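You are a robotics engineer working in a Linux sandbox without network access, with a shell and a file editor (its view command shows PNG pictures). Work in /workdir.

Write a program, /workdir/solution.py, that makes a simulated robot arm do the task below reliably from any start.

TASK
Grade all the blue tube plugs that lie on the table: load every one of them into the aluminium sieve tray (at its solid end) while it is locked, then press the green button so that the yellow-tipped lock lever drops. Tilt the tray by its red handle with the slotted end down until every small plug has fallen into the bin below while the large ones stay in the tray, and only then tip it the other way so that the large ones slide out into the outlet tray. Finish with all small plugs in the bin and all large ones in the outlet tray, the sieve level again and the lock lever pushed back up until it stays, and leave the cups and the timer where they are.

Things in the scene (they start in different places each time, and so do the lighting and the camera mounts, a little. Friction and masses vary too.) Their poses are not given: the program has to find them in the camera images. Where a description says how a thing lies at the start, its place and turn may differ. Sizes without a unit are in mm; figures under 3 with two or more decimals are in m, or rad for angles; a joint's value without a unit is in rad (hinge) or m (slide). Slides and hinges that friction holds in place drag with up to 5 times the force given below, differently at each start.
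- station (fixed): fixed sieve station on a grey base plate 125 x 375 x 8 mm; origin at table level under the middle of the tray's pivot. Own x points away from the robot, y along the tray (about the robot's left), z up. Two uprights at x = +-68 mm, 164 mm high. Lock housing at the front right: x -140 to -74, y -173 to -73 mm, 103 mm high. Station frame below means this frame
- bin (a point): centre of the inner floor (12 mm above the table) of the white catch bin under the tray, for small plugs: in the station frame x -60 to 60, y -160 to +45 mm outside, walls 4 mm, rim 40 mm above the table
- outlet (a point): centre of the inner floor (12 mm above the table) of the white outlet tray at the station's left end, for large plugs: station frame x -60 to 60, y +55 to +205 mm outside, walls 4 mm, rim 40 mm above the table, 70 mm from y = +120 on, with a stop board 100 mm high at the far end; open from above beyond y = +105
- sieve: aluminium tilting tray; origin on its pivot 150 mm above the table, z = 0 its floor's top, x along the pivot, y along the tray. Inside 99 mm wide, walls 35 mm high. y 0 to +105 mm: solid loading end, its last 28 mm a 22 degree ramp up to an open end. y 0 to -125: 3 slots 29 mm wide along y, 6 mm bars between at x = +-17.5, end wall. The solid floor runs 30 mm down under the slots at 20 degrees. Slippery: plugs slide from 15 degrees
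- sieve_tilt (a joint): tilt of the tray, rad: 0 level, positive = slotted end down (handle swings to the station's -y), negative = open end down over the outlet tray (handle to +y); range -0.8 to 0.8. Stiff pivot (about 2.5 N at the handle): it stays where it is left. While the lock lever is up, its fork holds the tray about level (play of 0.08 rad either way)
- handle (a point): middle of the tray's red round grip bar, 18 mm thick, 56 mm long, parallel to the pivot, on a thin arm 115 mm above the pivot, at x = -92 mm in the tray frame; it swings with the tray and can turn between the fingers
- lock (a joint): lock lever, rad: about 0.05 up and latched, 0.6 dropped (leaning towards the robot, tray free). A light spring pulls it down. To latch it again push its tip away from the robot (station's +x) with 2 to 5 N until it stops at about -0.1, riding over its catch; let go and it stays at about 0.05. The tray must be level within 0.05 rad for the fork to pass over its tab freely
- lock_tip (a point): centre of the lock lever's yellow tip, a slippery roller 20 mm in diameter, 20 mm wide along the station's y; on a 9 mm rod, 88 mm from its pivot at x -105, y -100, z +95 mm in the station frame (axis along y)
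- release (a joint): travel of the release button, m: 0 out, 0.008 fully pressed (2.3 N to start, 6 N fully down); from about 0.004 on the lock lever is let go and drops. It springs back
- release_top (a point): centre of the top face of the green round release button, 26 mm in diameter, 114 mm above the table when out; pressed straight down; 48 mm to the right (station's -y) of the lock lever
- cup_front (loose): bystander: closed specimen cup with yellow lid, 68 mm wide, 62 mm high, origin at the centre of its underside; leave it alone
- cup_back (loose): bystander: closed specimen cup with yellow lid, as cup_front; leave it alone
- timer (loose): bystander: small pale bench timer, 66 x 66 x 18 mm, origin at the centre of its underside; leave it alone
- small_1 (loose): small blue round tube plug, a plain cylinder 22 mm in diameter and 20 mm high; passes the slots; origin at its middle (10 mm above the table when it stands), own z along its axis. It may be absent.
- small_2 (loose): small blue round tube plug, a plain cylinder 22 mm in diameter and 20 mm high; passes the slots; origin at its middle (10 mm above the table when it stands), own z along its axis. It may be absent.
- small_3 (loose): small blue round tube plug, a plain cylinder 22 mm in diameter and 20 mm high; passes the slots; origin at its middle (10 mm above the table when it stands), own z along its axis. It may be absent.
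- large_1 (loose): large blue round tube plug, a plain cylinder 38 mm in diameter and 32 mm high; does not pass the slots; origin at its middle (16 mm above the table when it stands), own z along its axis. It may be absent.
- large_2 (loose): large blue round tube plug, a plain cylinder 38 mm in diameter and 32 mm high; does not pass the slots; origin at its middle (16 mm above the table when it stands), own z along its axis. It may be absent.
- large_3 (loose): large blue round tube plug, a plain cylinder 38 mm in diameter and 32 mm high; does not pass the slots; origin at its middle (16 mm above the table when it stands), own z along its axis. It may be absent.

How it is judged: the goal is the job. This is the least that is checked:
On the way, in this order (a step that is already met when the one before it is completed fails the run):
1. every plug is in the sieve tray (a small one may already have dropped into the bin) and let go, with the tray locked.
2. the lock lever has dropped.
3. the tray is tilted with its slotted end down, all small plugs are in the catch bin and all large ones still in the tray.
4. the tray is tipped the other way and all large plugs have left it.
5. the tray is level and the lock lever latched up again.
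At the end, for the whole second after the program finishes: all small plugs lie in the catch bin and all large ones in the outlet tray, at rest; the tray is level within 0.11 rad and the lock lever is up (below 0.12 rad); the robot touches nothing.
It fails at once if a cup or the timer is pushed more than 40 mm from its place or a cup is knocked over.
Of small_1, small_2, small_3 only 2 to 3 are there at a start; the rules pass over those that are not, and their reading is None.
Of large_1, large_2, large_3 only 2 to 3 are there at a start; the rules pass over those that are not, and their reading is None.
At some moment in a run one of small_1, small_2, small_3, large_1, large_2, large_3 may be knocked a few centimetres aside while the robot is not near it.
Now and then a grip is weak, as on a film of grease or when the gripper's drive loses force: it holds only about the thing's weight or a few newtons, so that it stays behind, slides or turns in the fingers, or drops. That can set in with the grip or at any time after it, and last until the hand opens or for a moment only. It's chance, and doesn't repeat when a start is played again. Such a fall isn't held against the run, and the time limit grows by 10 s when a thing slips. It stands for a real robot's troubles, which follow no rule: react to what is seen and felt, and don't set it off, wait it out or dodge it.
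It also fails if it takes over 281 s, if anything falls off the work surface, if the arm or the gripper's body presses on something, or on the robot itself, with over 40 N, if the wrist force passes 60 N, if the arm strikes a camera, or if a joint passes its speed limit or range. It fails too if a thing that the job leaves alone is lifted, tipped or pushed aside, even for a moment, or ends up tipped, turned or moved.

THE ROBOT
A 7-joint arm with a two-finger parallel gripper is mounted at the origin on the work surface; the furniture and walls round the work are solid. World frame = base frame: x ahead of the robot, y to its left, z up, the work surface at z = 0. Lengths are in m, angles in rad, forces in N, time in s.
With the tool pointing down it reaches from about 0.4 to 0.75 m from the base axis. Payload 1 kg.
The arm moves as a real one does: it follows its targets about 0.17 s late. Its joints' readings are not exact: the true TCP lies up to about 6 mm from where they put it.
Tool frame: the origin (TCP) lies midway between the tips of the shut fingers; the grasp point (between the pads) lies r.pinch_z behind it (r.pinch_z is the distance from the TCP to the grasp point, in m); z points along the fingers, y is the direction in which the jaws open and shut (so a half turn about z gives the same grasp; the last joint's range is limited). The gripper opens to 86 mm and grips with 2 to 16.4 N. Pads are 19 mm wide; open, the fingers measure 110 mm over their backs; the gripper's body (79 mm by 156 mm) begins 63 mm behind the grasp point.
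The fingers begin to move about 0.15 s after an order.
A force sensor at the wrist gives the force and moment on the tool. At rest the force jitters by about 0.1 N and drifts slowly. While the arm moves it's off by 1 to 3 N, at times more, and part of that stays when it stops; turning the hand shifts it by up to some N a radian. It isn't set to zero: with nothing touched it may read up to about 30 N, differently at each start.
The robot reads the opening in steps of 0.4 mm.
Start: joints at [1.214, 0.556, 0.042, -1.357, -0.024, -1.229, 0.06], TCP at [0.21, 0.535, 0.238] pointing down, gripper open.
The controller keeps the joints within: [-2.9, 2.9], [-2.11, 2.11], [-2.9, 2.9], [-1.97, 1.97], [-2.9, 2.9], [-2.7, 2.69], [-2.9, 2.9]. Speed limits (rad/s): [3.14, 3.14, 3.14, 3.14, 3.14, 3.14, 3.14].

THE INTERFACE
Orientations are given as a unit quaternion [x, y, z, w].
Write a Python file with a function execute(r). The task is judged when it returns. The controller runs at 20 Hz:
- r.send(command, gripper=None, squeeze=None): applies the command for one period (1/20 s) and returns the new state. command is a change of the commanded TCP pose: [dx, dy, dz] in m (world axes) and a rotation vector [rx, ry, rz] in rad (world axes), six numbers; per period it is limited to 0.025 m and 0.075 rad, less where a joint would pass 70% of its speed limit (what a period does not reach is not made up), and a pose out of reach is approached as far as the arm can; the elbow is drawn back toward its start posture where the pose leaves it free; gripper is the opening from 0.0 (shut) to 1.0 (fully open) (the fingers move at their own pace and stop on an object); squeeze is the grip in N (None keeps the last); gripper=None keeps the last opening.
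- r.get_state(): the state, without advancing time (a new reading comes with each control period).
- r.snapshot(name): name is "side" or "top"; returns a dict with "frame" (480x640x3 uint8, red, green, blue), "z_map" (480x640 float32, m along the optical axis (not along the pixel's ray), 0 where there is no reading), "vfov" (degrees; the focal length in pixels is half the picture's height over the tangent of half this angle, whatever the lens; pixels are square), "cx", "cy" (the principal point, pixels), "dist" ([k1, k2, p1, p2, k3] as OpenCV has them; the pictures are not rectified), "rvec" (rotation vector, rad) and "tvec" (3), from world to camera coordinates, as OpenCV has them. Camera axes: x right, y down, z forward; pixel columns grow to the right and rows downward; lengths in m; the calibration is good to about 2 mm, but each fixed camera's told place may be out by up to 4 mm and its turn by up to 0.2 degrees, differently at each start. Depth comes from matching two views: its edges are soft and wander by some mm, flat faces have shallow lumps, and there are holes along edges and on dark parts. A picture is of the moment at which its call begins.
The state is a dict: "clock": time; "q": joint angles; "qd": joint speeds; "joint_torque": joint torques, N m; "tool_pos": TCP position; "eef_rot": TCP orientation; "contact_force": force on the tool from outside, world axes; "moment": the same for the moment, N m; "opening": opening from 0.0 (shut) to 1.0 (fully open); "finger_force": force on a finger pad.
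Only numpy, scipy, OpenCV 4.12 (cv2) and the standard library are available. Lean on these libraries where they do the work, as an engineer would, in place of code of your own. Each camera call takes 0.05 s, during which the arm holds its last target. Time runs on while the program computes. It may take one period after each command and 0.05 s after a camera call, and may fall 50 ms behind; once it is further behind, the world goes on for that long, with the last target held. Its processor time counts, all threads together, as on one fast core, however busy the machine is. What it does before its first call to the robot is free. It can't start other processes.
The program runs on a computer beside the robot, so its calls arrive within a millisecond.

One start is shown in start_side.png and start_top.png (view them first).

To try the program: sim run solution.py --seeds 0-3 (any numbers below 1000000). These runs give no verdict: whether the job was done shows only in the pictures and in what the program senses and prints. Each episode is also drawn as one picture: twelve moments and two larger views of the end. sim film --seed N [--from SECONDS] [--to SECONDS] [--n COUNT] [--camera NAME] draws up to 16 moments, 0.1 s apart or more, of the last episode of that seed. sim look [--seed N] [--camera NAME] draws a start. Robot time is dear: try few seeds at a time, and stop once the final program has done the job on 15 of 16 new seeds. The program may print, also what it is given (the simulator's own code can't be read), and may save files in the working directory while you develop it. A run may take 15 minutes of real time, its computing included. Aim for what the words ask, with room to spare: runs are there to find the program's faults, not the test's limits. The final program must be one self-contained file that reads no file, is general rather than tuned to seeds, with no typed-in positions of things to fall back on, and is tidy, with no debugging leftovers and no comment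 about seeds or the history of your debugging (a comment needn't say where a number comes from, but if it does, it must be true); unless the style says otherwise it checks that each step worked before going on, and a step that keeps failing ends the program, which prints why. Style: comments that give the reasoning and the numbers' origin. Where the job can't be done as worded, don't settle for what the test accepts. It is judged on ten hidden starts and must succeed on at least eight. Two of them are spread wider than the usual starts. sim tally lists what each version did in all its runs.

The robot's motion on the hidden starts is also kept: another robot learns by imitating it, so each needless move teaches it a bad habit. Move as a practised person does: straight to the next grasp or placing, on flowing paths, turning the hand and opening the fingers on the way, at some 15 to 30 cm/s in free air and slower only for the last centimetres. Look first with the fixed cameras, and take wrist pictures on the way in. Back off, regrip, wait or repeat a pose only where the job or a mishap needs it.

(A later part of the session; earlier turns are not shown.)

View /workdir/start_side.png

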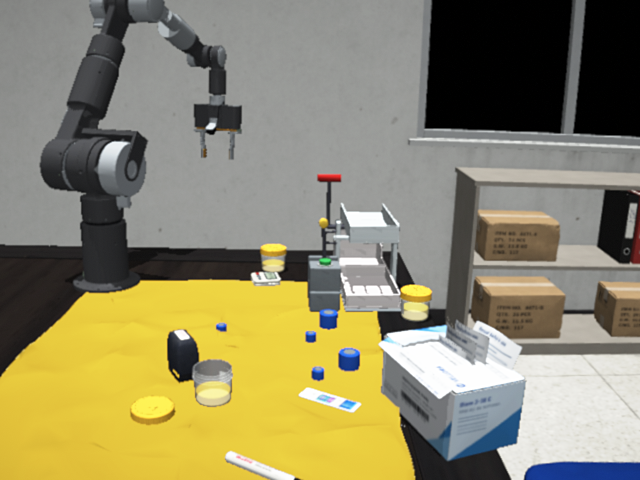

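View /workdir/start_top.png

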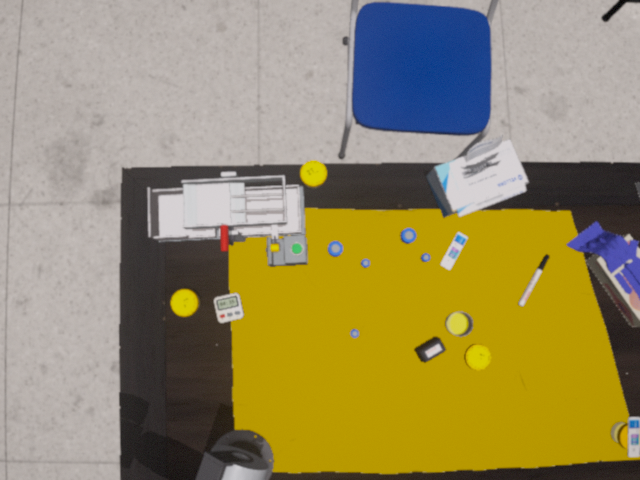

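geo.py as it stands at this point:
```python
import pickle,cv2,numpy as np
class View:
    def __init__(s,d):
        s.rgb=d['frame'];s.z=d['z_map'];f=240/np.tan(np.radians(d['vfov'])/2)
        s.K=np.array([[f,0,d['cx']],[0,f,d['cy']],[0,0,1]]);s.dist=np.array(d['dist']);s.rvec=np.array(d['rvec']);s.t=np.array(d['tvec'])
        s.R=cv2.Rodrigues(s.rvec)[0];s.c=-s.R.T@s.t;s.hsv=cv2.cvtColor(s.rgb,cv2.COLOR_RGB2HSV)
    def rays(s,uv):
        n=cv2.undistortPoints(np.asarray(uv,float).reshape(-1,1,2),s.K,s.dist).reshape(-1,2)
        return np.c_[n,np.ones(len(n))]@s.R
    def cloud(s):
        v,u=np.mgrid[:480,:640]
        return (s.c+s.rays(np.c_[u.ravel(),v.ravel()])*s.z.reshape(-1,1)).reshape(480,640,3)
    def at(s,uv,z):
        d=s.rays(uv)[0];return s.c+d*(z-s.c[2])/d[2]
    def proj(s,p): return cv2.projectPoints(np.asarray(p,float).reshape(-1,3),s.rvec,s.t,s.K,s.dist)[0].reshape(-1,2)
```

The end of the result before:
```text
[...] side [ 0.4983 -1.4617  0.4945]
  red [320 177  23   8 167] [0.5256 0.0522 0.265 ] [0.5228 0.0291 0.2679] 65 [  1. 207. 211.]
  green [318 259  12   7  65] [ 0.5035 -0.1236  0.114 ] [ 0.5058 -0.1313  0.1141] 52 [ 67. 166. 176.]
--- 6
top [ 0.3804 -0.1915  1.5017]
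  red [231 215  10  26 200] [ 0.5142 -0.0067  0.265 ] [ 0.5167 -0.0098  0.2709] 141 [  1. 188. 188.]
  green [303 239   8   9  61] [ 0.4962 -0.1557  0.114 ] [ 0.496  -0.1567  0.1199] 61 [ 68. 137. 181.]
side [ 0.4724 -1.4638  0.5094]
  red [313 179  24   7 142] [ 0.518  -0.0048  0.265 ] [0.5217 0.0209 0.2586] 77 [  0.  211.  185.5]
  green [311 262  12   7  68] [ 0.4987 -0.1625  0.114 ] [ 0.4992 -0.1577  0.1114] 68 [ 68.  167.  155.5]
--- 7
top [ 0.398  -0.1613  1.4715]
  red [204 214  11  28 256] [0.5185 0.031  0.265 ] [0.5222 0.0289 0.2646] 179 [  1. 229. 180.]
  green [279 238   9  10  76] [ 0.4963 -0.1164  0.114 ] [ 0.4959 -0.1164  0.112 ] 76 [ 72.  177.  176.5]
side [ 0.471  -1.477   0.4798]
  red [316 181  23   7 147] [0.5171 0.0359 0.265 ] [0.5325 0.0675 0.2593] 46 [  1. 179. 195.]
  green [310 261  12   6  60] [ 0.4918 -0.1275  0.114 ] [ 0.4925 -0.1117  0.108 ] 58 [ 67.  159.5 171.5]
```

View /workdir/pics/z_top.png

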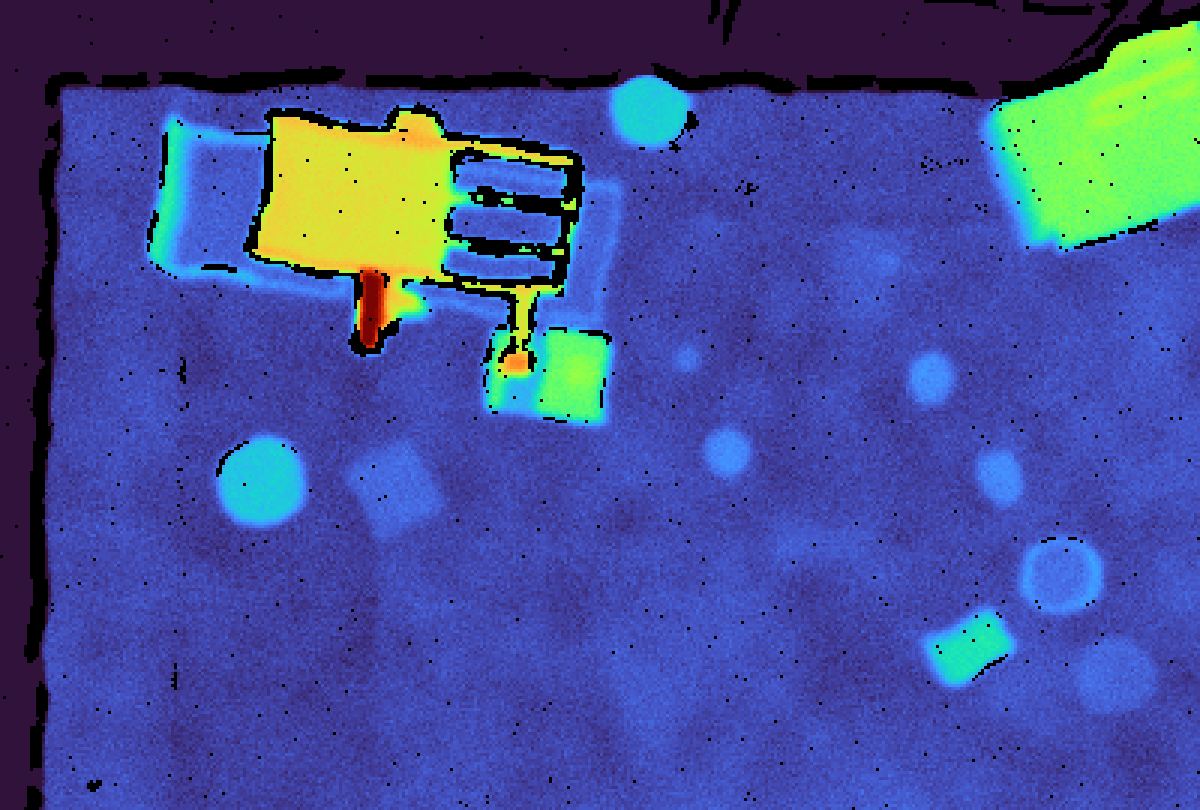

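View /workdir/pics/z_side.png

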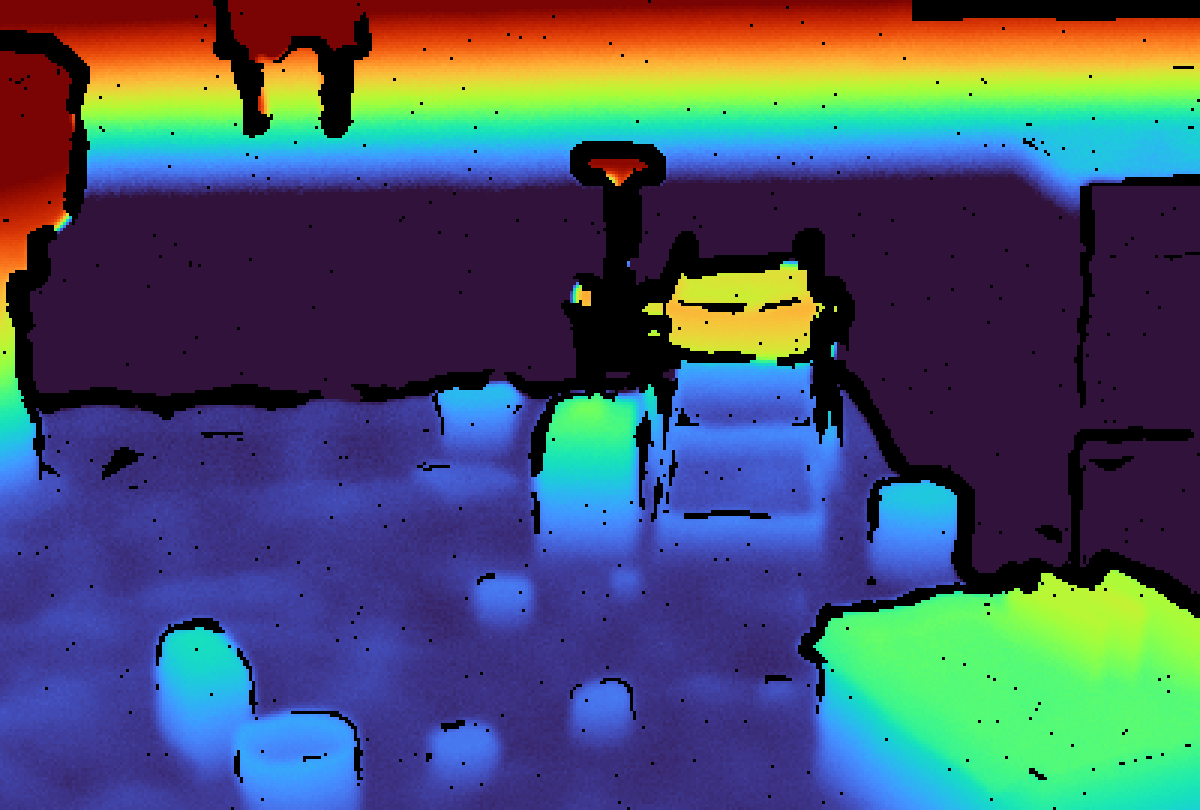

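```bash
cd /workdir; cat > probe.py <<'E'
import numpy as np,pickle
from collections import deque
from scipy.spatial.transform import Rotation as Ro
DOWN=Ro.from_euler('x',np.pi)
def rot(p): return Ro.from_rotvec([p[4],p[5],0])*Ro.from_euler('z',p[3])*DOWN
def execute(r):
    s=r.get_state();log=[];pics=[]
    m=Ro.from_quat(s['eef_rot']).as_matrix()
    c=np.r_[s['tool_pos'],np.arctan2(m[1,0],m[0,0]),0,0]
    w=np.hanning(10)[1:-1];w/=w.sum()
    h=deque([c.copy()]*8,8);st={'c':c,'cmd':c.copy()}
    def tick(g=None):
        h.append(st['c'].copy());n=w@np.array(h)
        s=r.send(np.r_[n[:3]-st['cmd'][:3],(rot(n)*rot(st['cmd']).inv()).as_rotvec()],gripper=g);st['cmd']=n;log.append((n,s,g))
    def go(p,v=.28,g=None,wait=20):
        p=np.array(p,float);a=st['c'].copy();n=int(max(np.linalg.norm(p[:3]-a[:3])/v,np.linalg.norm(p[3:]-a[3:])/1.1)*20)+1
        for i in range(n): st['c']=a+(p-a)*(i+1)/n;tick(g)
        for i in range(wait): tick(g)
        if wait: pics.append((r.get_state(),r.snapshot('side'),r.snapshot('top')))
    for i in range(6):tick()
    go([.42,.25,.33,.5,0,0],wait=0)
    go([.45,-.1,.33,0,0,0],wait=0)
    go([.47,-.34,.10,0,0,0],g=.6)
    go([.47,-.34,.10,-np.pi/2,0,0],g=.6)
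    go([.47,-.34,.22,0,0,0],g=0,wait=0)
    go([.62,-.05,.26,0,0,0.25],g=0)
    go([.45,-.2,.24,0,0.5,0],g=0)
    go([.40,-.1,.22,0,0.1,0],g=1)
    pickle.dump((log,pics),open('/workdir/data/probe.pkl','wb'))
E
sim run probe.py --seeds 0
cat > v3.py <<'E'
from geo import *
from scipy.spatial.transform import Rotation as Ro
from probe import rot
np.set_printoptions(precision=3,suppress=True,linewidth=190)
log,pics=pickle.load(open('data/probe.pkl','rb'))
for i,(c,s,g) in enumerate(log):
    if i%4==0: print(i,round(s['clock'],2),c[:3],((s['tool_pos']-c[:3])*1e3).round(1),(Ro.from_quat(s['eef_rot'])*rot(c).inv()).as_rotvec(),s['q'].round(2),(s['contact_force']-log[0][1]['contact_force']).round(1),round(s['opening'],2))
rows=[[],[]]
for s,a,b in pics:
    for k,d in enumerate((a,b)):
        V=View(d);u,v=V.proj(s['tool_pos']+[0,0,.05])[0].astype(int)
        im=cv2.resize(cv2.getRectSubPix(V.rgb[...,::-1].copy(),(101,121),(float(u),float(v))),None,fx=4,fy=4,interpolation=cv2.INTER_CUBIC)
        R=Ro.from_quat(s['eef_rot'])
        pts=[[0,0,0]]+[[x*.0395,y*.078,-.0745] for x in(-1,1) for y in (-1,1)]
        for p in V.proj(s['tool_pos']+R.apply(pts)): cv2.circle(im,tuple(((p-[u-50,v-60]+.5)*4).astype(int)),2,(0,0,255),-1)
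        rows[k].append(im)
cv2.imwrite('pics/h.png',np.vstack([np.hstack(x) for x in rows]))
E
python3 v3.py
```

View /workdir/pics/h.png

```text
seed 0: ran (16.35 s)
  peaks (forces smoothed over 0.04 s; joint_speed as a share of its limit): {'wrist_N': 1.91, 'joint_speed': 0.32}
seed 0 drawn, picture: /workdir/pics/film_9_0.png
1 run
0 0.05 [0.207 0.532 0.229] [0.4 0.3 0.8] [-0.017  0.009 -0.   ] [ 1.21  0.57  0.04 -1.37 -0.02 -1.23  0.06] [0. 0. 0.] 1.0
4 0.25 [0.207 0.532 0.229] [0.5 0.5 1.2] [-0.016  0.008 -0.   ] [ 1.21  0.57  0.04 -1.37 -0.02 -1.23  0.06] [-0.6  0.2  0. ] 1.0
8 0.45 [0.21  0.527 0.23 ] [-2.9  5.  -0.3] [-0.016  0.008  0.011] [ 1.21  0.57  0.04 -1.37 -0.02 -1.23  0.06] [-0.5  0.1  0.4] 1.0
12 0.65 [0.235 0.495 0.242] [-19.7  29.5  -4. ] [-0.007  0.006  0.068] [ 1.2   0.55  0.03 -1.37 -0.02 -1.23  0.06] [-1.8  2.1 -0. ] 1.0
16 0.85 [0.266 0.453 0.257] [-20.3  35.6  -2. ] [-0.001 -0.001  0.079] [ 1.15  0.5  -0.01 -1.41  0.   -1.23  0.06] [-0.4 -0.9  0. ] 1.0
20 1.05 [0.298 0.412 0.272] [-20.4  36.1  -1.4] [ 0.    -0.001  0.079] [ 1.1   0.45 -0.05 -1.44  0.02 -1.25  0.06] [-0.5  0.5  0.1] 1.0
24 1.25 [0.329 0.37  0.287] [-20.6  36.1  -1.2] [ 0.001 -0.001  0.076] [ 1.03  0.41 -0.09 -1.46  0.04 -1.27  0.06] [-0.7  0.2 -0.1] 1.0
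28 1.45 [0.361 0.328 0.302] [-21.5  35.2  -2. ] [-0.001  0.     0.076] [ 0.95  0.39 -0.12 -1.46  0.05 -1.3   0.06] [-0.3 -1.  -0.2] 1.0
32 1.65 [0.392 0.287 0.317] [-23.3  33.8  -3.8] [-0.004  0.005  0.075] [ 0.87  0.37 -0.15 -1.45  0.06 -1.33  0.05] [0.2 0.9 0.8] 1.0
36 1.85 [0.418 0.242 0.328] [-18.   36.5  -0.9] [-0.003  0.004  0.07 ] [ 0.78  0.37 -0.18 -1.42  0.07 -1.37  0.04] [ 0.9 -0.2 -0.6] 1.0
40 2.05 [0.425 0.189 0.33 ] [-3.5 43.4  7.6] [ 0.    -0.     0.058] [ 0.7   0.36 -0.21 -1.41  0.07 -1.38  0.02] [2.2 0.5 0.3] 1.0
44 2.25 [0.43  0.136 0.33 ] [-1.2 44.5 10.8] [0.    0.001 0.055] [ 0.62  0.33 -0.24 -1.45  0.08 -1.38 -0.01] [ 0.6 -0.2  0.7] 1.0
48 2.45 [0.434 0.082 0.33 ] [-1.2 44.8 11.2] [0.001 0.    0.055] [ 0.54  0.3  -0.27 -1.48  0.08 -1.37 -0.05] [-0.   0.6 -0.6] 1.0
52 2.65 [0.439 0.028 0.33 ] [-1.4 45.1 11.3] [0.001 0.    0.055] [ 0.44  0.29 -0.3  -1.49  0.09 -1.37 -0.1 ] [ 0.6 -0.4 -0.1] 1.0
56 2.85 [ 0.444 -0.026  0.33 ] [-2.7 45.2 12. ] [ 0.002 -0.002  0.055] [ 0.34  0.29 -0.32 -1.49  0.1  -1.37 -0.15] [ 0.7 -1.4  0.6] 1.0
60 3.05 [ 0.448 -0.079  0.329] [-4.2 45.  13.5] [ 0.003 -0.004  0.052] [ 0.22  0.31 -0.33 -1.48  0.1  -1.37 -0.2 ] [ 0.  -1.4  0.8] 1.0
64 3.25 [ 0.452 -0.125  0.306] [-4.4 39.3 30.6] [ 0.003 -0.003  0.019] [ 0.11  0.34 -0.34 -1.46  0.12 -1.36 -0.26] [ 0.4 -1.1  0.8] 0.77
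68 3.45 [ 0.455 -0.165  0.268] [-2.3 32.  45.2] [-0.003 -0.01  -0.01 ] [ 0.    0.38 -0.34 -1.47  0.13 -1.3  -0.34] [-0.5 -1.   1.3] 0.6
72 3.65 [ 0.459 -0.205  0.229] [-2.  32.1 46.4] [-0.003 -0.008 -0.012] [-0.1   0.43 -0.31 -1.5   0.14 -1.22 -0.42] [-0.4 -0.7 -0.7] 0.6
76 3.85 [ 0.462 -0.245  0.191] [-1.8 32.1 46.6] [-0.005 -0.007 -0.012] [-0.2   0.5  -0.29 -1.51  0.15 -1.14 -0.5 ] [ 1.2 -0.9  0.2] 0.6
80 4.05 [ 0.465 -0.285  0.153] [-3.7 32.8 45.3] [-0.004 -0.002 -0.012] [-0.29  0.57 -0.25 -1.51  0.15 -1.08 -0.57] [ 0.6 -0.8  0.3] 0.6
84 4.25 [ 0.469 -0.324  0.116] [-4.6 32.5 43.1] [-0.001  0.001 -0.014] [-0.38  0.65 -0.22 -1.49  0.15 -1.02 -0.62] [ 0.5 -1.7  0.6] 0.6
88 4.45 [ 0.47 -0.34  0.1 ] [-4.4 15.  25.1] [ 0.001  0.003 -0.017] [-0.46  0.72 -0.18 -1.46  0.14 -0.98 -0.66] [ 0.6 -0.8 -1.5] 0.6
92 4.65 [ 0.47 -0.34  0.1 ] [ 0.7  5.3 12.8] [ 0.001  0.    -0.006] [-0.48  0.74 -0.16 -1.45  0.13 -0.96 -0.67] [ 0.5 -0.7 -0.6] 0.6
96 4.85 [ 0.47 -0.34  0.1 ] [ 3.   4.1 11. ] [-0.    -0.001  0.   ] [-0.49  0.75 -0.14 -1.45  0.12 -0.96 -0.67] [ 0.2 -1.  -0.3] 0.6
100 5.05 [ 0.47 -0.34  0.1 ] [ 4.2  3.3 10. ] [-0.001 -0.001  0.   ] [-0.5   0.75 -0.13 -1.45  0.11 -0.96 -0.66] [ 0.1 -0.8 -0.2] 0.6
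104 5.35 [ 0.47 -0.34  0.1 ] [3.  3.6 7.6] [0.001 0.002 0.007] [-0.51  0.75 -0.12 -1.45  0.1  -0.95 -0.65] [ 0.3 -0.5  0.1] 0.6
108 5.55 [ 0.47 -0.34  0.1 ] [3.1 3.5 8.4] [0.001 0.001 0.099] [-0.51  0.74 -0.12 -1.45  0.1  -0.95 -0.61] [ 0.5 -0.7  0.7] 0.6
112 5.75 [ 0.47 -0.34  0.1 ] [ 1.8  3.9 10.2] [ 0.001 -0.002  0.162] [-0.5   0.74 -0.14 -1.45  0.12 -0.95 -0.48] [ 0.5 -1.4  0.3] 0.6
116 5.95 [ 0.47 -0.34  0.1 ] [ 1.9  3.9 11. ] [ 0.    -0.003  0.171] [-0.48  0.75 -0.18 -1.44  0.15 -0.96 -0.29] [ 1.2 -1.3  0.2] 0.6
120 6.15 [ 0.47 -0.34  0.1 ] [ 1.9  4.  10.9] [ 0.001 -0.003  0.172] [-0.46  0.76 -0.21 -1.43  0.18 -0.96 -0.1 ] [ 0.  -1.2  0.2] 0.6
124 6.35 [ 0.47 -0.34  0.1 ] [ 1.8  4.  10.8] [ 0.001 -0.003  0.172] [-0.44  0.77 -0.24 -1.42  0.21 -0.97  0.1 ] [-0.2 -1.8  0.3] 0.6
128 6.55 [ 0.47 -0.34  0.1 ] [ 1.9  4.1 10.6] [ 0.001 -0.003  0.172] [-0.42  0.78 -0.27 -1.41  0.24 -0.98  0.29] [-1.  -2.6 -0.5] 0.6
132 6.75 [ 0.47 -0.34  0.1 ] [ 1.9  4.1 10.5] [ 0.002 -0.003  0.171] [-0.41  0.79 -0.3  -1.4   0.26 -0.98  0.49] [-0.3 -2.2 -0.1] 0.6
136 6.95 [ 0.47 -0.34  0.1 ] [ 1.9  4.2 10.4] [ 0.002 -0.003  0.103] [-0.4   0.8  -0.32 -1.4   0.28 -0.99  0.67] [-0.8 -2.1  0.2] 0.6
140 7.15 [ 0.47 -0.34  0.1 ] [ 1.8  4.  10.4] [ 0.002 -0.003  0.016] [-0.4   0.8  -0.33 -1.4   0.28 -0.99  0.77] [-0.4 -1.7  0.3] 0.6
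144 7.35 [ 0.47 -0.34  0.1 ] [2.9 4.5 8.2] [0.002 0.003 0.002] [-0.4   0.8  -0.31 -1.4   0.27 -0.99  0.8 ] [-0.4 -2.1  0. ] 0.6
148 7.55 [ 0.47 -0.34  0.1 ] [3.7 3.5 9.2] [-0.  0.  0.] [-0.41  0.8  -0.29 -1.4   0.25 -0.98  0.81] [-0.4 -2.  -0.2] 0.6
152 7.85 [ 0.47 -0.34  0.1 ] [3.  3.5 9.6] [-0.    -0.    -0.002] [-0.43  0.78 -0.26 -1.41  0.22 -0.98  0.83] [-0.4 -2.  -0.3] 0.6
156 8.05 [ 0.47  -0.34   0.107] [2.9 3.9 3.7] [ 0.     0.001 -0.073] [-0.44  0.78 -0.24 -1.42  0.2  -0.97  0.83] [-0.6 -1.6 -0.9] 0.47
160 8.25 [ 0.47  -0.34   0.123] [ 3.4  3.2 -2.5] [-0.001 -0.002 -0.156] [-0.46  0.75 -0.2  -1.42  0.16 -0.98  0.73] [-0.3 -2.7 -0.4] 0.06
164 8.45 [ 0.47  -0.34   0.139] [ 3.4  2.9 -3.2] [-0.001 -0.003 -0.173] [-0.5   0.71 -0.14 -1.42  0.11 -1.01  0.57] [-1.3 -2.1  0.1] 0.0
168 8.65 [ 0.47  -0.34   0.156] [ 3.2  2.8 -3.2] [-0.002 -0.003 -0.175] [-0.53  0.68 -0.08 -1.42  0.06 -1.04  0.39] [-0.1 -3.6 -1.2] 0.0
172 8.85 [ 0.47  -0.34   0.172] [ 2.2  3.3 -3.7] [-0.001 -0.001 -0.176] [-0.57  0.64 -0.02 -1.42  0.01 -1.07  0.21] [-0.7 -1.2 -1.1] 0.0
176 9.05 [ 0.47  -0.34   0.189] [ 0.   4.5 -5.2] [ 0.001  0.004 -0.176] [-0.6   0.61  0.04 -1.43 -0.02 -1.11  0.02] [-0.7 -2.2 -0.1] 0.0
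180 9.25 [ 0.47  -0.34   0.206] [-0.1  4.6 -5.4] [ 0.001  0.004 -0.176] [-0.63  0.59  0.09 -1.42 -0.05 -1.14 -0.17] [ 0.4 -1.3 -0.1] 0.0
184 9.45 [ 0.476 -0.329  0.22 ] [-5.8 -6.1 -3.3] [-0.    -0.004 -0.136] [-0.66  0.56  0.13 -1.41 -0.08 -1.18 -0.36] [ 0.2 -1.2  0.5] 0.0
188 9.65 [ 0.498 -0.286  0.228] [-19.8 -33.1   2.1] [-0.002 -0.022 -0.043] [-0.63  0.55  0.16 -1.38 -0.1  -1.23 -0.42] [ 0.2 -3.1  0.3] 0.0
192 9.85 [ 0.523 -0.237  0.234] [-18.9 -36.3   8.1] [-0.003 -0.037 -0.008] [-0.54  0.55  0.17 -1.34 -0.12 -1.3  -0.35] [-0.1 -0.9  0.9] 0.0
196 10.05 [ 0.548 -0.189  0.241] [-18.8 -36.9   8.2] [-0.002 -0.039 -0.004] [-0.45  0.58  0.18 -1.28 -0.13 -1.38 -0.26] [ 0.1  0.5 -0.7] 0.0
200 10.25 [ 0.573 -0.141  0.247] [-18.5 -37.2   8.2] [-0.002 -0.039 -0.003] [-0.36  0.62  0.2  -1.2  -0.14 -1.47 -0.16] [-1.4 -0.4 -0.3] 0.0
204 10.45 [ 0.598 -0.092  0.254] [-18.  -37.5   8.2] [-0.002 -0.039 -0.003] [-0.28  0.67  0.23 -1.08 -0.16 -1.58 -0.07] [-0.2  0.1 -1. ] 0.0
208 10.65 [ 0.617 -0.055  0.259] [-12.  -27.    9.2] [-0.001 -0.031 -0.   ] [-0.2   0.75  0.27 -0.93 -0.18 -1.7   0.01] [ 1.1 -1.4  0.6] 0.0
212 10.85 [ 0.62 -0.05  0.26] [-0.4 -2.6 10.6] [ 0.001 -0.011  0.003] [-0.15  0.8   0.29 -0.83 -0.19 -1.78  0.06] [ 0.2 -0.6 -0.9] 0.0
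216 11.05 [ 0.62 -0.05  0.26] [ 2.2  1.4 11.2] [-0.001 -0.004 -0.001] [-0.15  0.81  0.29 -0.8  -0.2  -1.8   0.07] [ 0.7 -0.8 -0.5] 0.0
220 11.25 [ 0.62 -0.05  0.26] [ 3.2  4.  10.1] [-0.001 -0.002  0.002] [-0.14  0.82  0.29 -0.79 -0.2  -1.8   0.07] [ 0.1 -0.9 -0.6] 0.0
224 11.45 [ 0.62 -0.05  0.26] [3.  3.5 9.8] [-0.001 -0.001 -0.002] [-0.14  0.82  0.28 -0.79 -0.19 -1.8   0.07] [-0.1 -0.9 -0.8] 0.0
228 11.75 [ 0.611 -0.058  0.259] [12.5 12.2 10. ] [-0.023  0.011  0.004] [-0.14  0.82  0.28 -0.79 -0.18 -1.8   0.06] [ 0.9 -1.7  0.6] 0.0
232 11.95 [ 0.575 -0.09   0.255] [32.3 34.   8. ] [-0.072  0.044  0.023] [-0.18  0.77  0.25 -0.91 -0.11 -1.71  0.01] [ 2.6 -0.5 -0.9] 0.0
236 12.15 [ 0.535 -0.125  0.25 ] [36.7 33.4 11.6] [-0.089  0.05   0.022] [-0.3   0.67  0.22 -1.09  0.   -1.59 -0.11] [ 1.7 -0.9 -0.6] 0.0
240 12.35 [ 0.495 -0.16   0.245] [36.7 32.5 12.5] [-0.091  0.051  0.021] [-0.43  0.59  0.2  -1.24  0.12 -1.51 -0.28] [ 1.1  0.3 -0.7] 0.0
244 12.55 [ 0.459 -0.192  0.241] [32.4 28.  12.2] [-0.082  0.046  0.017] [-0.58  0.55  0.19 -1.34  0.23 -1.48 -0.46] [-0.1  0.5  0.8] 0.0
248 12.75 [ 0.45 -0.2   0.24] [12.5  7.7  9. ] [-0.031  0.017  0.001] [-0.7   0.54  0.19 -1.39  0.3  -1.48 -0.59] [-1.3 -1.8  0.5] 0.0
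252 12.95 [ 0.45 -0.2   0.24] [5.3 4.  9. ] [-0.006  0.003  0.   ] [-0.72  0.54  0.19 -1.4   0.32 -1.48 -0.62] [ 0.3 -1.1  0.1] 0.0
256 13.15 [ 0.45 -0.2   0.24] [3.4 3.5 9.5] [-0.002  0.001 -0.001] [-0.73  0.54  0.19 -1.41  0.32 -1.48 -0.63] [ 0.7 -0.8 -0. ] 0.0
260 13.35 [ 0.45 -0.2   0.24] [2.5 2.8 9.6] [-0.002  0.001 -0.002] [-0.73  0.54  0.19 -1.41  0.32 -1.48 -0.63] [ 0.2 -1.   0.1] 0.0
264 13.65 [ 0.448 -0.195  0.239] [ 4.6 -0.8 10.5] [ 0.019  0.001 -0.001] [-0.73  0.54  0.19 -1.41  0.32 -1.48 -0.63] [ 0.2 -1.  -0.3] 0.0
268 13.85 [ 0.431 -0.161  0.232] [ 16.6 -22.5  13.8] [ 0.108 -0.001 -0.004] [-0.7   0.5   0.18 -1.48  0.31 -1.42 -0.61] [ 0.  -1.5  0.4] 0.34
272 14.05 [ 0.409 -0.118  0.224] [ 20.9 -26.4  16.6] [ 0.135  0.004 -0.003] [-0.55  0.38  0.13 -1.64  0.24 -1.26 -0.52] [-0.  -0.1  0.1] 0.76
276 14.25 [ 0.4  -0.1   0.22] [10.7 -5.1 14.5] [0.065 0.003 0.005] [-0.38  0.28  0.09 -1.79  0.15 -1.13 -0.36] [ 0.4  0.1 -0.4] 0.99
280 14.45 [ 0.4  -0.1   0.22] [ 4.1  5.2 12. ] [ 0.014 -0.002  0.004] [-0.31  0.25  0.07 -1.84  0.11 -1.08 -0.3 ] [ 0.2 -0.4 -0.2] 1.0
284 14.65 [ 0.4  -0.1   0.22] [ 3.3  3.7 11.2] [ 0.002 -0.003 -0.001] [-0.3   0.25  0.05 -1.84  0.1  -1.07 -0.29] [ 0.4 -0.9 -0.1] 1.0
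288 14.85 [ 0.4  -0.1   0.22] [ 2.3  3.5 11.3] [-0.001 -0.003 -0.002] [-0.28  0.26  0.04 -1.84  0.1  -1.07 -0.29] [ 0.2 -0.8 -0.3] 1.0
```

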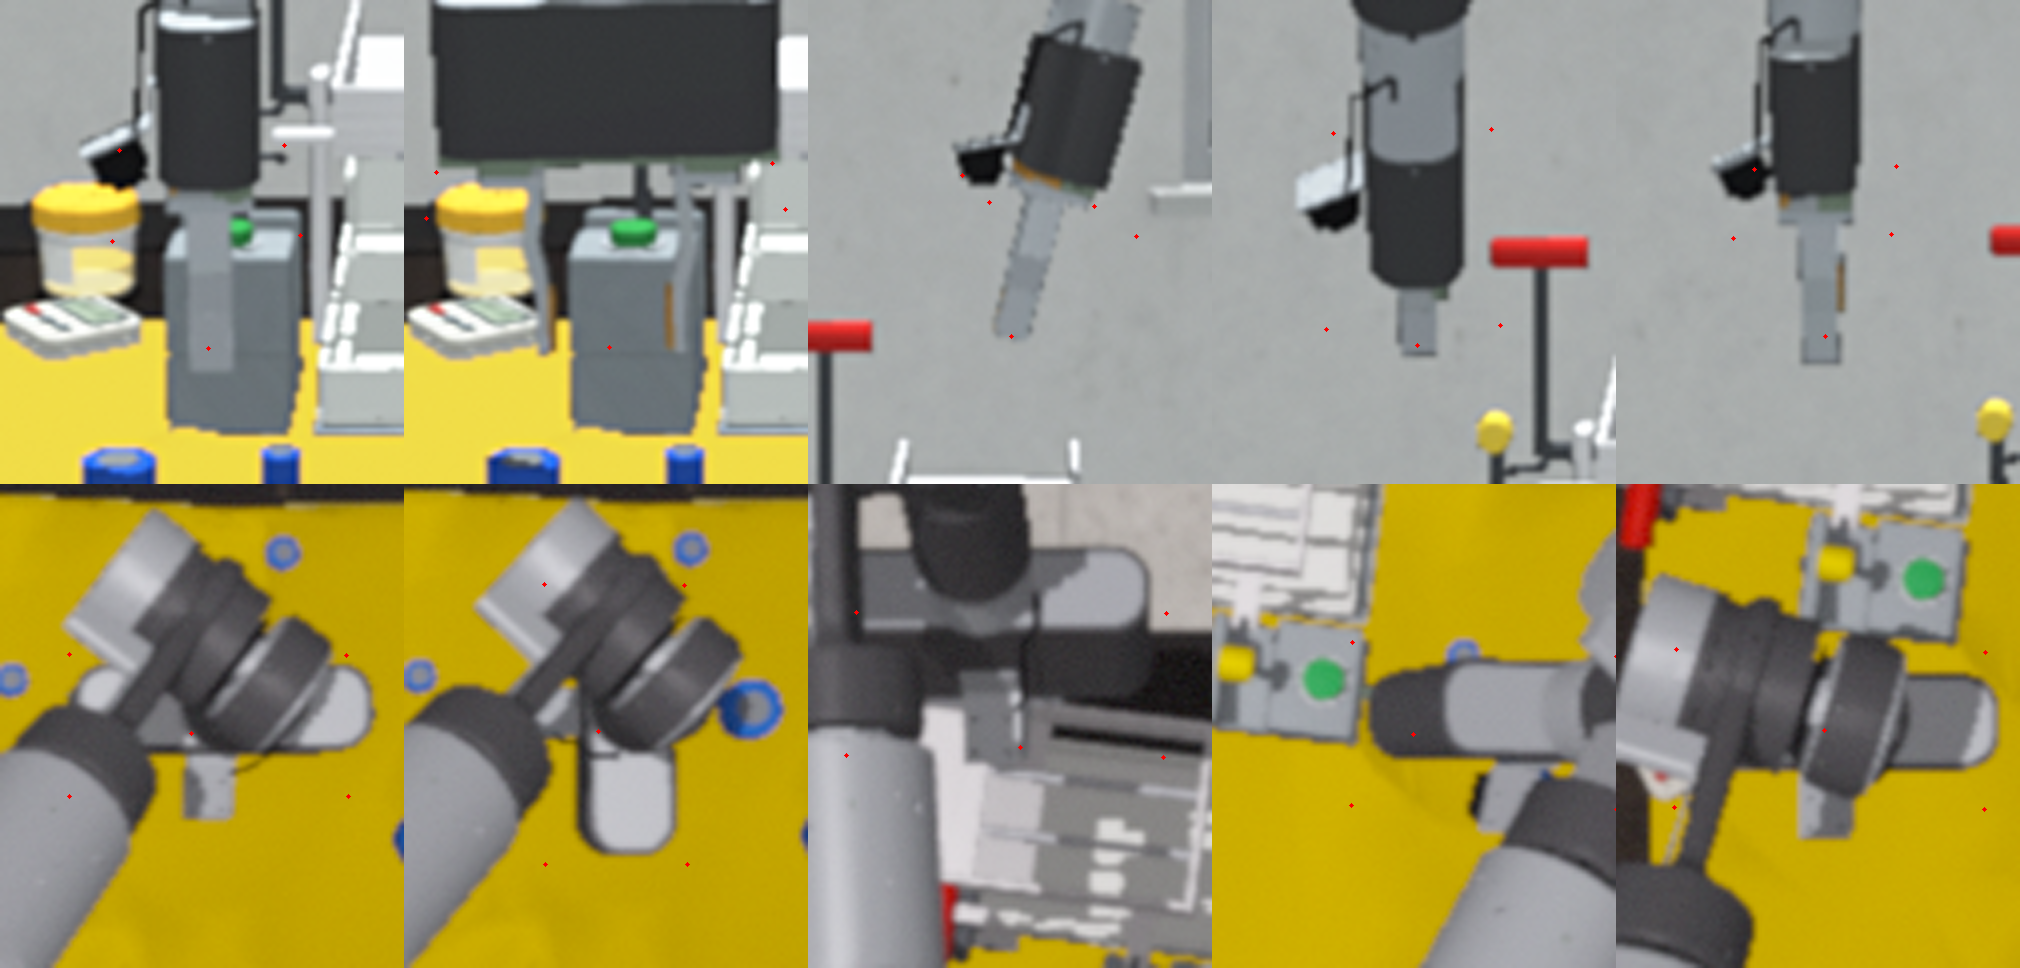

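```bash
cd /workdir; cat > kin.py <<'E'
import pickle,numpy as np
from scipy.spatial.transform import Rotation as Ro
from scipy.optimize import least_squares
log,pics=pickle.load(open('data/probe.pkl','rb'))
Q=np.array([s['q'] for c,s,g in log]);P=np.array([s['tool_pos'] for c,s,g in log])
sg=[1,1,1,-1,1,-1,1]
def frames(q):
    R=Ro.identity();out=[]
    for a,x,s in zip('zyzyzyz',q,sg): R=R*Ro.from_euler(a,s*x);out.append(R.as_matrix())
    return out
A=np.array([np.hstack([np.eye(3)]+[frames(q)[k][:,[0,2]] for k in (2,3,5)]) for q in Q]).reshape(-1,9)
x,res,*_=np.linalg.lstsq(A,P.ravel(),rcond=None);print(x.round(4),np.abs(A@x-P.ravel()).max())
E
python3 kin.py
cat > v4.py <<'E'
from geo import *
np.set_printoptions(precision=4,suppress=True,linewidth=150)
for i in range(8):
    d=pickle.load(open(f'data/s{i}.pkl','rb'));print('--',i)
    V=View(d['top'][0]);f=V.rgb.astype(int);b=f[...,2]-np.maximum(f[...,0],f[...,1])
    m=(b>20).astype('u1')
    cs,_=cv2.findContours(m,cv2.RETR_EXTERNAL,cv2.CHAIN_APPROX_NONE)
    for c in cs:
        h=cv2.convexHull(c);M=cv2.moments(h)
        if M['m00']<4: continue
        uv=[M['m10']/M['m00'],M['m01']/M['m00']];p=V.at(uv,.013)
        if not(.15<p[0]<.78 and -.75<p[1]<.4): continue
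        mm=np.zeros_like(m);cv2.fillConvexPoly(mm,h,1);ring=cv2.dilate(mm,np.ones((9,9)))-cv2.dilate(mm,np.ones((5,5)))
        (_, _),(w,hh),_=cv2.minAreaRect(h)
        print(p[:2],'d=%.1f'%(2*np.sqrt(mm.sum()/np.pi)*2.51),round(w,1),round(hh,1),np.median(V.hsv[(mm&m)>0],0),b[mm>0].max(),'ring',np.median(f[ring>0],0),'yel %.2f'%((f[...,0]-f[...,2])[ring>0]>40).mean())
E
python3 v4.py
```

```text
[ 0.     -0.0192  0.2796 -0.0123  0.4532  0.0586  0.3433 -0.0283  0.2619] 0.030940700289267098
-- 0
[ 0.4134 -0.4992] d=38.3 13.0 15.0 [110. 154. 176.] 87 ring [189. 160.   0.] yel 1.00
[ 0.4331 -0.2733] d=37.3 13.0 14.0 [109.  148.  182.5] 85 ring [194. 165.   0.] yel 1.00
[ 0.4932 -0.4458] d=38.8 14.1 14.8 [110. 160. 177.] 86 ring [189. 160.   0.] yel 1.00
[ 0.5119 -0.5439] d=21.4 6.7 7.9 [109.5  75.  182. ] 45 ring [198.  185.5 165.5] yel 0.46
[ 0.5135 -0.2358] d=20.2 7.0 7.0 [112.  93. 167.] 70 ring [194.  164.5   0. ] yel 1.00
[ 0.5455 -0.5627] d=27.5 10.5 8.2 [104. 140. 194.] 71 ring [189. 160.   0.] yel 0.77
[ 0.5956 -0.409 ] d=20.8 7.0 7.0 [112.   99.  164.5] 75 ring [186.  156.5   0. ] yel 1.00
[ 0.6227 -0.569 ] d=14.2 3.0 8.0 [103.  81. 195.] 34 ring [200. 198. 204.] yel 0.21
[ 0.6424 -0.5125] d=37.1 35.3 5.3 [104. 159. 120.] 40 ring [123. 129.  41.] yel 0.27
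[ 0.6897 -0.6826] d=15.0 3.0 8.2 [115.  42. 193.] 34 ring [213. 211. 215.] yel 0.00
[ 0.6998 -0.7127] d=10.2 2.2 4.9 [115.  38. 193.] 29 ring [211. 210. 214.] yel 0.00
[ 0.7068 -0.7314] d=12.0 4.0 3.0 [115.   42.5 189.5] 33 ring [209.5 208.  212.5] yel 0.00
[ 0.7153 -0.5282] d=46.3 29.0 13.0 [102.  90. 206.] 54 ring [168.5 168.  169. ] yel 0.00
-- 1
[ 0.3698 -0.4362] d=38.6 13.9 14.8 [109. 152. 180.] 82 ring [194. 162.   0.] yel 1.00
[ 0.4259 -0.4727] d=38.6 14.1 14.1 [109.  154.5 181. ] 82 ring [193.5 161.    0. ] yel 1.00
[ 0.5045 -0.4395] d=20.2 7.0 7.0 [112.  97. 165.] 69 ring [194. 162.   0.] yel 1.00
[ 0.5064 -0.5381] d=19.6 6.7 6.7 [108.  72. 175.] 41 ring [197. 185. 182.] yel 0.44
[ 0.5384 -0.3996] d=20.0 7.0 7.0 [112.  98. 167.] 67 ring [193. 161.   0.] yel 1.00
[ 0.5409 -0.5572] d=26.4 10.1 7.7 [103. 147. 188.] 67 ring [194. 162.   0.] yel 0.77
[ 0.6162 -0.56  ] d=11.0 2.1 6.4 [102.   81.5 185.5] 31 ring [197.5 195.  195.5] yel 0.22
[ 0.6309 -0.5094] d=28.6 26.4 3.6 [103. 182.  85.] 29 ring [93. 96. 24.] yel 0.30
[ 0.6836 -0.6732] d=11.3 1.6 6.3 [115.  41. 187.] 30 ring [217. 213. 212.] yel 0.00
[ 0.7008 -0.7242] d=10.6 3.5 2.8 [115.5  37.  186. ] 28 ring [214.  210.  209.5] yel 0.00
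[ 0.709  -0.5218] d=44.3 28.0 12.0 [101.  85. 205.] 51 ring [172.5 167.5 163.5] yel 0.00
-- 2
[ 0.3313 -0.3489] d=20.0 6.0 7.0 [113.  95. 170.] 73 ring [194. 163.   0.] yel 1.00
[ 0.4338 -0.2434] d=19.0 6.0 6.0 [113.  93. 173.] 70 ring [194. 163.   0.] yel 1.00
[ 0.4215 -0.4818] d=38.0 14.0 14.0 [110.5 157.  180. ] 89 ring [194. 163.   0.] yel 1.00
[ 0.5135 -0.5433] d=21.6 6.7 7.2 [108.5  78.5 185. ] 43 ring [202.5 191.  174.5] yel 0.48
[ 0.5466 -0.5621] d=26.7 10.3 7.9 [104. 142. 197.] 73 ring [193. 163.   0.] yel 0.77
[ 0.5682 -0.4409] d=37.5 13.4 14.1 [111. 154. 178.] 88 ring [191. 160.   0.] yel 1.00
[ 0.5795 -0.2813] d=37.0 14.0 13.0 [110. 147. 182.] 87 ring [194. 163.   0.] yel 1.00
[ 0.6239 -0.5642] d=11.0 2.1 6.4 [103.  86. 191.] 33 ring [200.  197.5 201. ] yel 0.18
[ 0.6452 -0.5107] d=36.0 36.7 4.6 [104. 160. 121.] 41 ring [126.  132.   39.5] yel 0.25
[ 0.691  -0.6794] d=14.2 2.5 7.6 [115.  39. 195.] 34 ring [218. 215. 218.] yel 0.00
[ 0.7085 -0.7292] d=11.7 4.0 3.0 [116.   38.5 192. ] 30 ring [213.  210.5 214. ] yel 0.00
[ 0.7173 -0.5258] d=44.2 28.0 12.0 [102.  88. 210.] 54 ring [184.  181.5 176.5] yel 0.00
-- 3
[ 0.4549 -0.2529] d=36.3 13.0 13.0 [110. 121. 192.] 72 ring [201.  170.5   0. ] yel 1.00
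[ 0.4666 -0.4664] d=37.4 13.0 14.0 [110. 139. 181.] 78 ring [194. 164.   0.] yel 1.00
[ 0.5016 -0.3561] d=19.4 6.4 7.1 [114.5  76.  172. ] 60 ring [200. 170.   0.] yel 1.00
[ 0.5103 -0.5487] d=23.2 7.2 9.1 [109.  79. 181.] 49 ring [197.  183.5 162.5] yel 0.49
[ 0.5275 -0.4022] d=20.2 7.0 7.0 [114.   77.5 174.5] 63 ring [194. 163.   0.] yel 1.00
[ 0.5398 -0.2858] d=37.3 13.0 14.3 [110. 123. 186.] 76 ring [201. 170.   0.] yel 1.00
[ 0.5442 -0.567 ] d=27.5 10.3 8.5 [105. 145. 195.] 74 ring [192. 162.   0.] yel 0.79
[ 0.572  -0.4387] d=19.6 6.0 7.0 [113.  83. 170.] 67 ring [191. 161.   0.] yel 1.00
[ 0.6211 -0.5709] d=15.5 3.5 9.2 [105.  80. 196.] 37 ring [199. 197. 204.] yel 0.19
[ 0.6391 -0.5171] d=33.6 33.1 4.5 [105. 165.  93.] 35 ring [94. 99. 42.] yel 0.26
[ 0.6928 -0.6967] d=23.9 3.2 18.3 [116.  39. 195.] 37 ring [211. 208. 215.] yel 0.00
[ 0.7051 -0.7334] d=13.9 5.0 4.0 [116.  41. 191.] 35 ring [205. 203. 211.] yel 0.00
[ 0.7134 -0.5305] d=48.3 13.4 30.3 [103.   92.5 208.5] 59 ring [175.5 170.5 170. ] yel 0.00
-- 4
[ 0.3634 -0.3984] d=38.8 14.0 14.0 [108.  137.5 203. ] 81 ring [190. 159.   0.] yel 1.00
[ 0.405  -0.2823] d=39.0 14.1 14.8 [108. 131. 203.] 79 ring [190. 159.   0.] yel 1.00
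[ 0.4397 -0.4685] d=21.2 7.0 7.0 [111. 102. 190.] 73 ring [190. 159.   0.] yel 1.00
[ 0.4766 -0.2701] d=20.8 7.0 7.0 [112.   93.5 191.5] 67 ring [190. 159.   0.] yel 1.00
[ 0.504  -0.5428] d=21.6 7.6 7.6 [108.  72. 206.] 47 ring [198.  188.  175.5] yel 0.47
[ 0.5228 -0.3789] d=38.5 14.1 14.1 [108. 144. 203.] 86 ring [190. 159.   0.] yel 1.00
[ 0.5372 -0.5608] d=26.6 10.3 7.6 [102. 145. 217.] 78 ring [190. 160.   0.] yel 0.78
[ 0.5897 -0.305 ] d=20.4 7.0 7.0 [111.  106.  190.5] 75 ring [190. 159.   0.] yel 1.00
[ 0.6134 -0.5647] d=11.7 2.1 7.1 [101.  79. 216.] 35 ring [214. 210. 215.] yel 0.21
[ 0.63   -0.5123] d=30.6 29.0 3.9 [104.  178.   83.5] 31 ring [89. 94. 43.] yel 0.29
[ 0.6792 -0.6766] d=11.0 2.0 5.0 [114.  42. 213.] 36 ring [217. 212. 215.] yel 0.00
[ 0.6968 -0.7284] d=11.7 4.5 2.7 [115.  39. 210.] 32 ring [215. 211. 214.] yel 0.00
[ 0.684 -0.529] d=25.3 5.2 17.1 [101.  126.  217.5] 55 ring [161. 210. 215.] yel 0.00
-- 5
[ 0.3206 -0.4   ] d=20.6 7.0 7.0 [112.  92. 190.] 65 ring [184. 153.   0.] yel 1.00
[ 0.3807 -0.2284] d=21.8 7.0 8.0 [112.  94. 193.] 69 ring [184. 153.   0.] yel 1.00
[ 0.4837 -0.2892] d=37.5 13.4 14.1 [109.  128.5 202. ] 83 ring [184. 153.   0.] yel 1.00
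[ 0.5082 -0.5435] d=21.0 6.7 8.1 [110.  66. 198.] 46 ring [193.  182.5 172. ] yel 0.47
[ 0.5411 -0.562 ] d=26.4 10.3 7.6 [103.  141.5 210.5] 75 ring [184. 154.   0.] yel 0.74
[ 0.5641 -0.2478] d=37.7 13.4 14.1 [109. 146. 201.] 87 ring [184. 153.   0.] yel 1.00
[ 0.6193 -0.5655] d=13.0 2.3 8.0 [102.  79. 210.] 34 ring [206. 202. 208.] yel 0.18
[ 0.6302 -0.5147] d=23.7 21.9 2.8 [103. 190.  68.] 26 ring [76.  78.  38.5] yel 0.32
[ 0.6863 -0.6791] d=13.6 1.9 8.5 [116.  37. 207.] 34 ring [211. 206. 210.] yel 0.00
[ 0.7028 -0.7285] d=11.7 4.2 2.8 [117.  34. 204.] 30 ring [209. 205. 209.] yel 0.00
[ 0.6893 -0.5294] d=26.0 5.3 17.1 [101.5 117.  213. ] 56 ring [157. 202. 211.] yel 0.00
-- 6
[ 0.4238 -0.5127] d=38.0 14.0 14.0 [112. 125. 183.] 81 ring [174. 142.   0.] yel 1.00
[ 0.4214 -0.4058] d=36.6 13.4 13.4 [112. 124. 185.] 78 ring [175. 142.   0.] yel 1.00
[ 0.5112 -0.5471] d=21.4 7.2 7.7 [109.  70. 186.] 43 ring [186.5 170.  159. ] yel 0.47
[ 0.5149 -0.3673] d=19.4 7.0 6.0 [113.5  90.  176. ] 66 ring [174. 142.   0.] yel 1.00
[ 0.5453 -0.5651] d=26.3 10.3 7.5 [105. 124. 196.] 71 ring [175. 143.   0.] yel 0.78
[ 0.5625 -0.4086] d=37.5 13.4 14.1 [112. 125. 185.] 77 ring [174. 141.   0.] yel 1.00
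[ 0.5753 -0.3405] d=20.6 7.0 7.0 [114.  84. 174.] 67 ring [174. 141.   0.] yel 1.00
[ 0.6222 -0.5666] d=12.7 2.1 8.5 [103.  77. 194.] 34 ring [196.5 189.  192. ] yel 0.20
[ 0.6903 -0.6811] d=13.0 2.2 8.0 [115.  42. 195.] 37 ring [200. 193. 195.] yel 0.00
[ 0.7086 -0.7313] d=11.0 4.5 2.7 [116.   38.5 192. ] 29 ring [199.  191.5 194. ] yel 0.00
[ 0.6928 -0.5303] d=24.0 5.1 15.5 [102. 122. 197.] 48 ring [148.  192.  194.5] yel 0.00
-- 7
[ 0.4686 -0.4698] d=21.2 7.0 7.0 [112.  108.5 161. ] 76 ring [175. 143.   0.] yel 1.00
[ 0.5137 -0.5439] d=21.9 6.6 8.6 [109.  82. 181.] 48 ring [184.  174.5 160. ] yel 0.47
[ 0.5243 -0.3144] d=38.4 14.0 14.0 [110. 158. 184.] 89 ring [176. 144.   0.] yel 1.00
[ 0.5332 -0.4506] d=38.1 14.0 14.0 [110.  160.5 181.5] 90 ring [176. 144.   0.] yel 1.00
[ 0.5462 -0.5619] d=27.2 10.3 8.1 [104. 147. 192.] 75 ring [176. 144.   0.] yel 0.77
[ 0.5911 -0.3993] d=20.2 7.0 7.0 [112.  107.5 164.5] 76 ring [175. 143.   0.] yel 1.00
[ 0.5935 -0.2642] d=21.2 7.8 7.1 [112. 109. 168.] 75 ring [176. 144.   0.] yel 1.00
[ 0.6233 -0.5675] d=14.7 3.0 8.0 [104.   81.  192.5] 36 ring [195.  190.5 193. ] yel 0.20
[ 0.6368 -0.5141] d=29.2 27.3 3.6 [104.  194.5  69. ] 28 ring [72.5 77.  36. ] yel 0.31
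[ 0.6905 -0.6818] d=15.3 2.8 8.9 [115.5  38.5 190. ] 38 ring [202. 196. 198.] yel 0.00
[ 0.7008 -0.7122] d=8.0 1.4 3.5 [115.   41.5 189.5] 30 ring [201. 195. 197.] yel 0.00
[ 0.7075 -0.7309] d=11.7 4.0 3.0 [115.   46.  187.5] 31 ring [199. 194. 196.] yel 0.00
[ 0.6981 -0.5306] d=30.2 5.7 20.7 [102. 119. 196.] 59 ring [135. 180. 198.] yel 0.00
```

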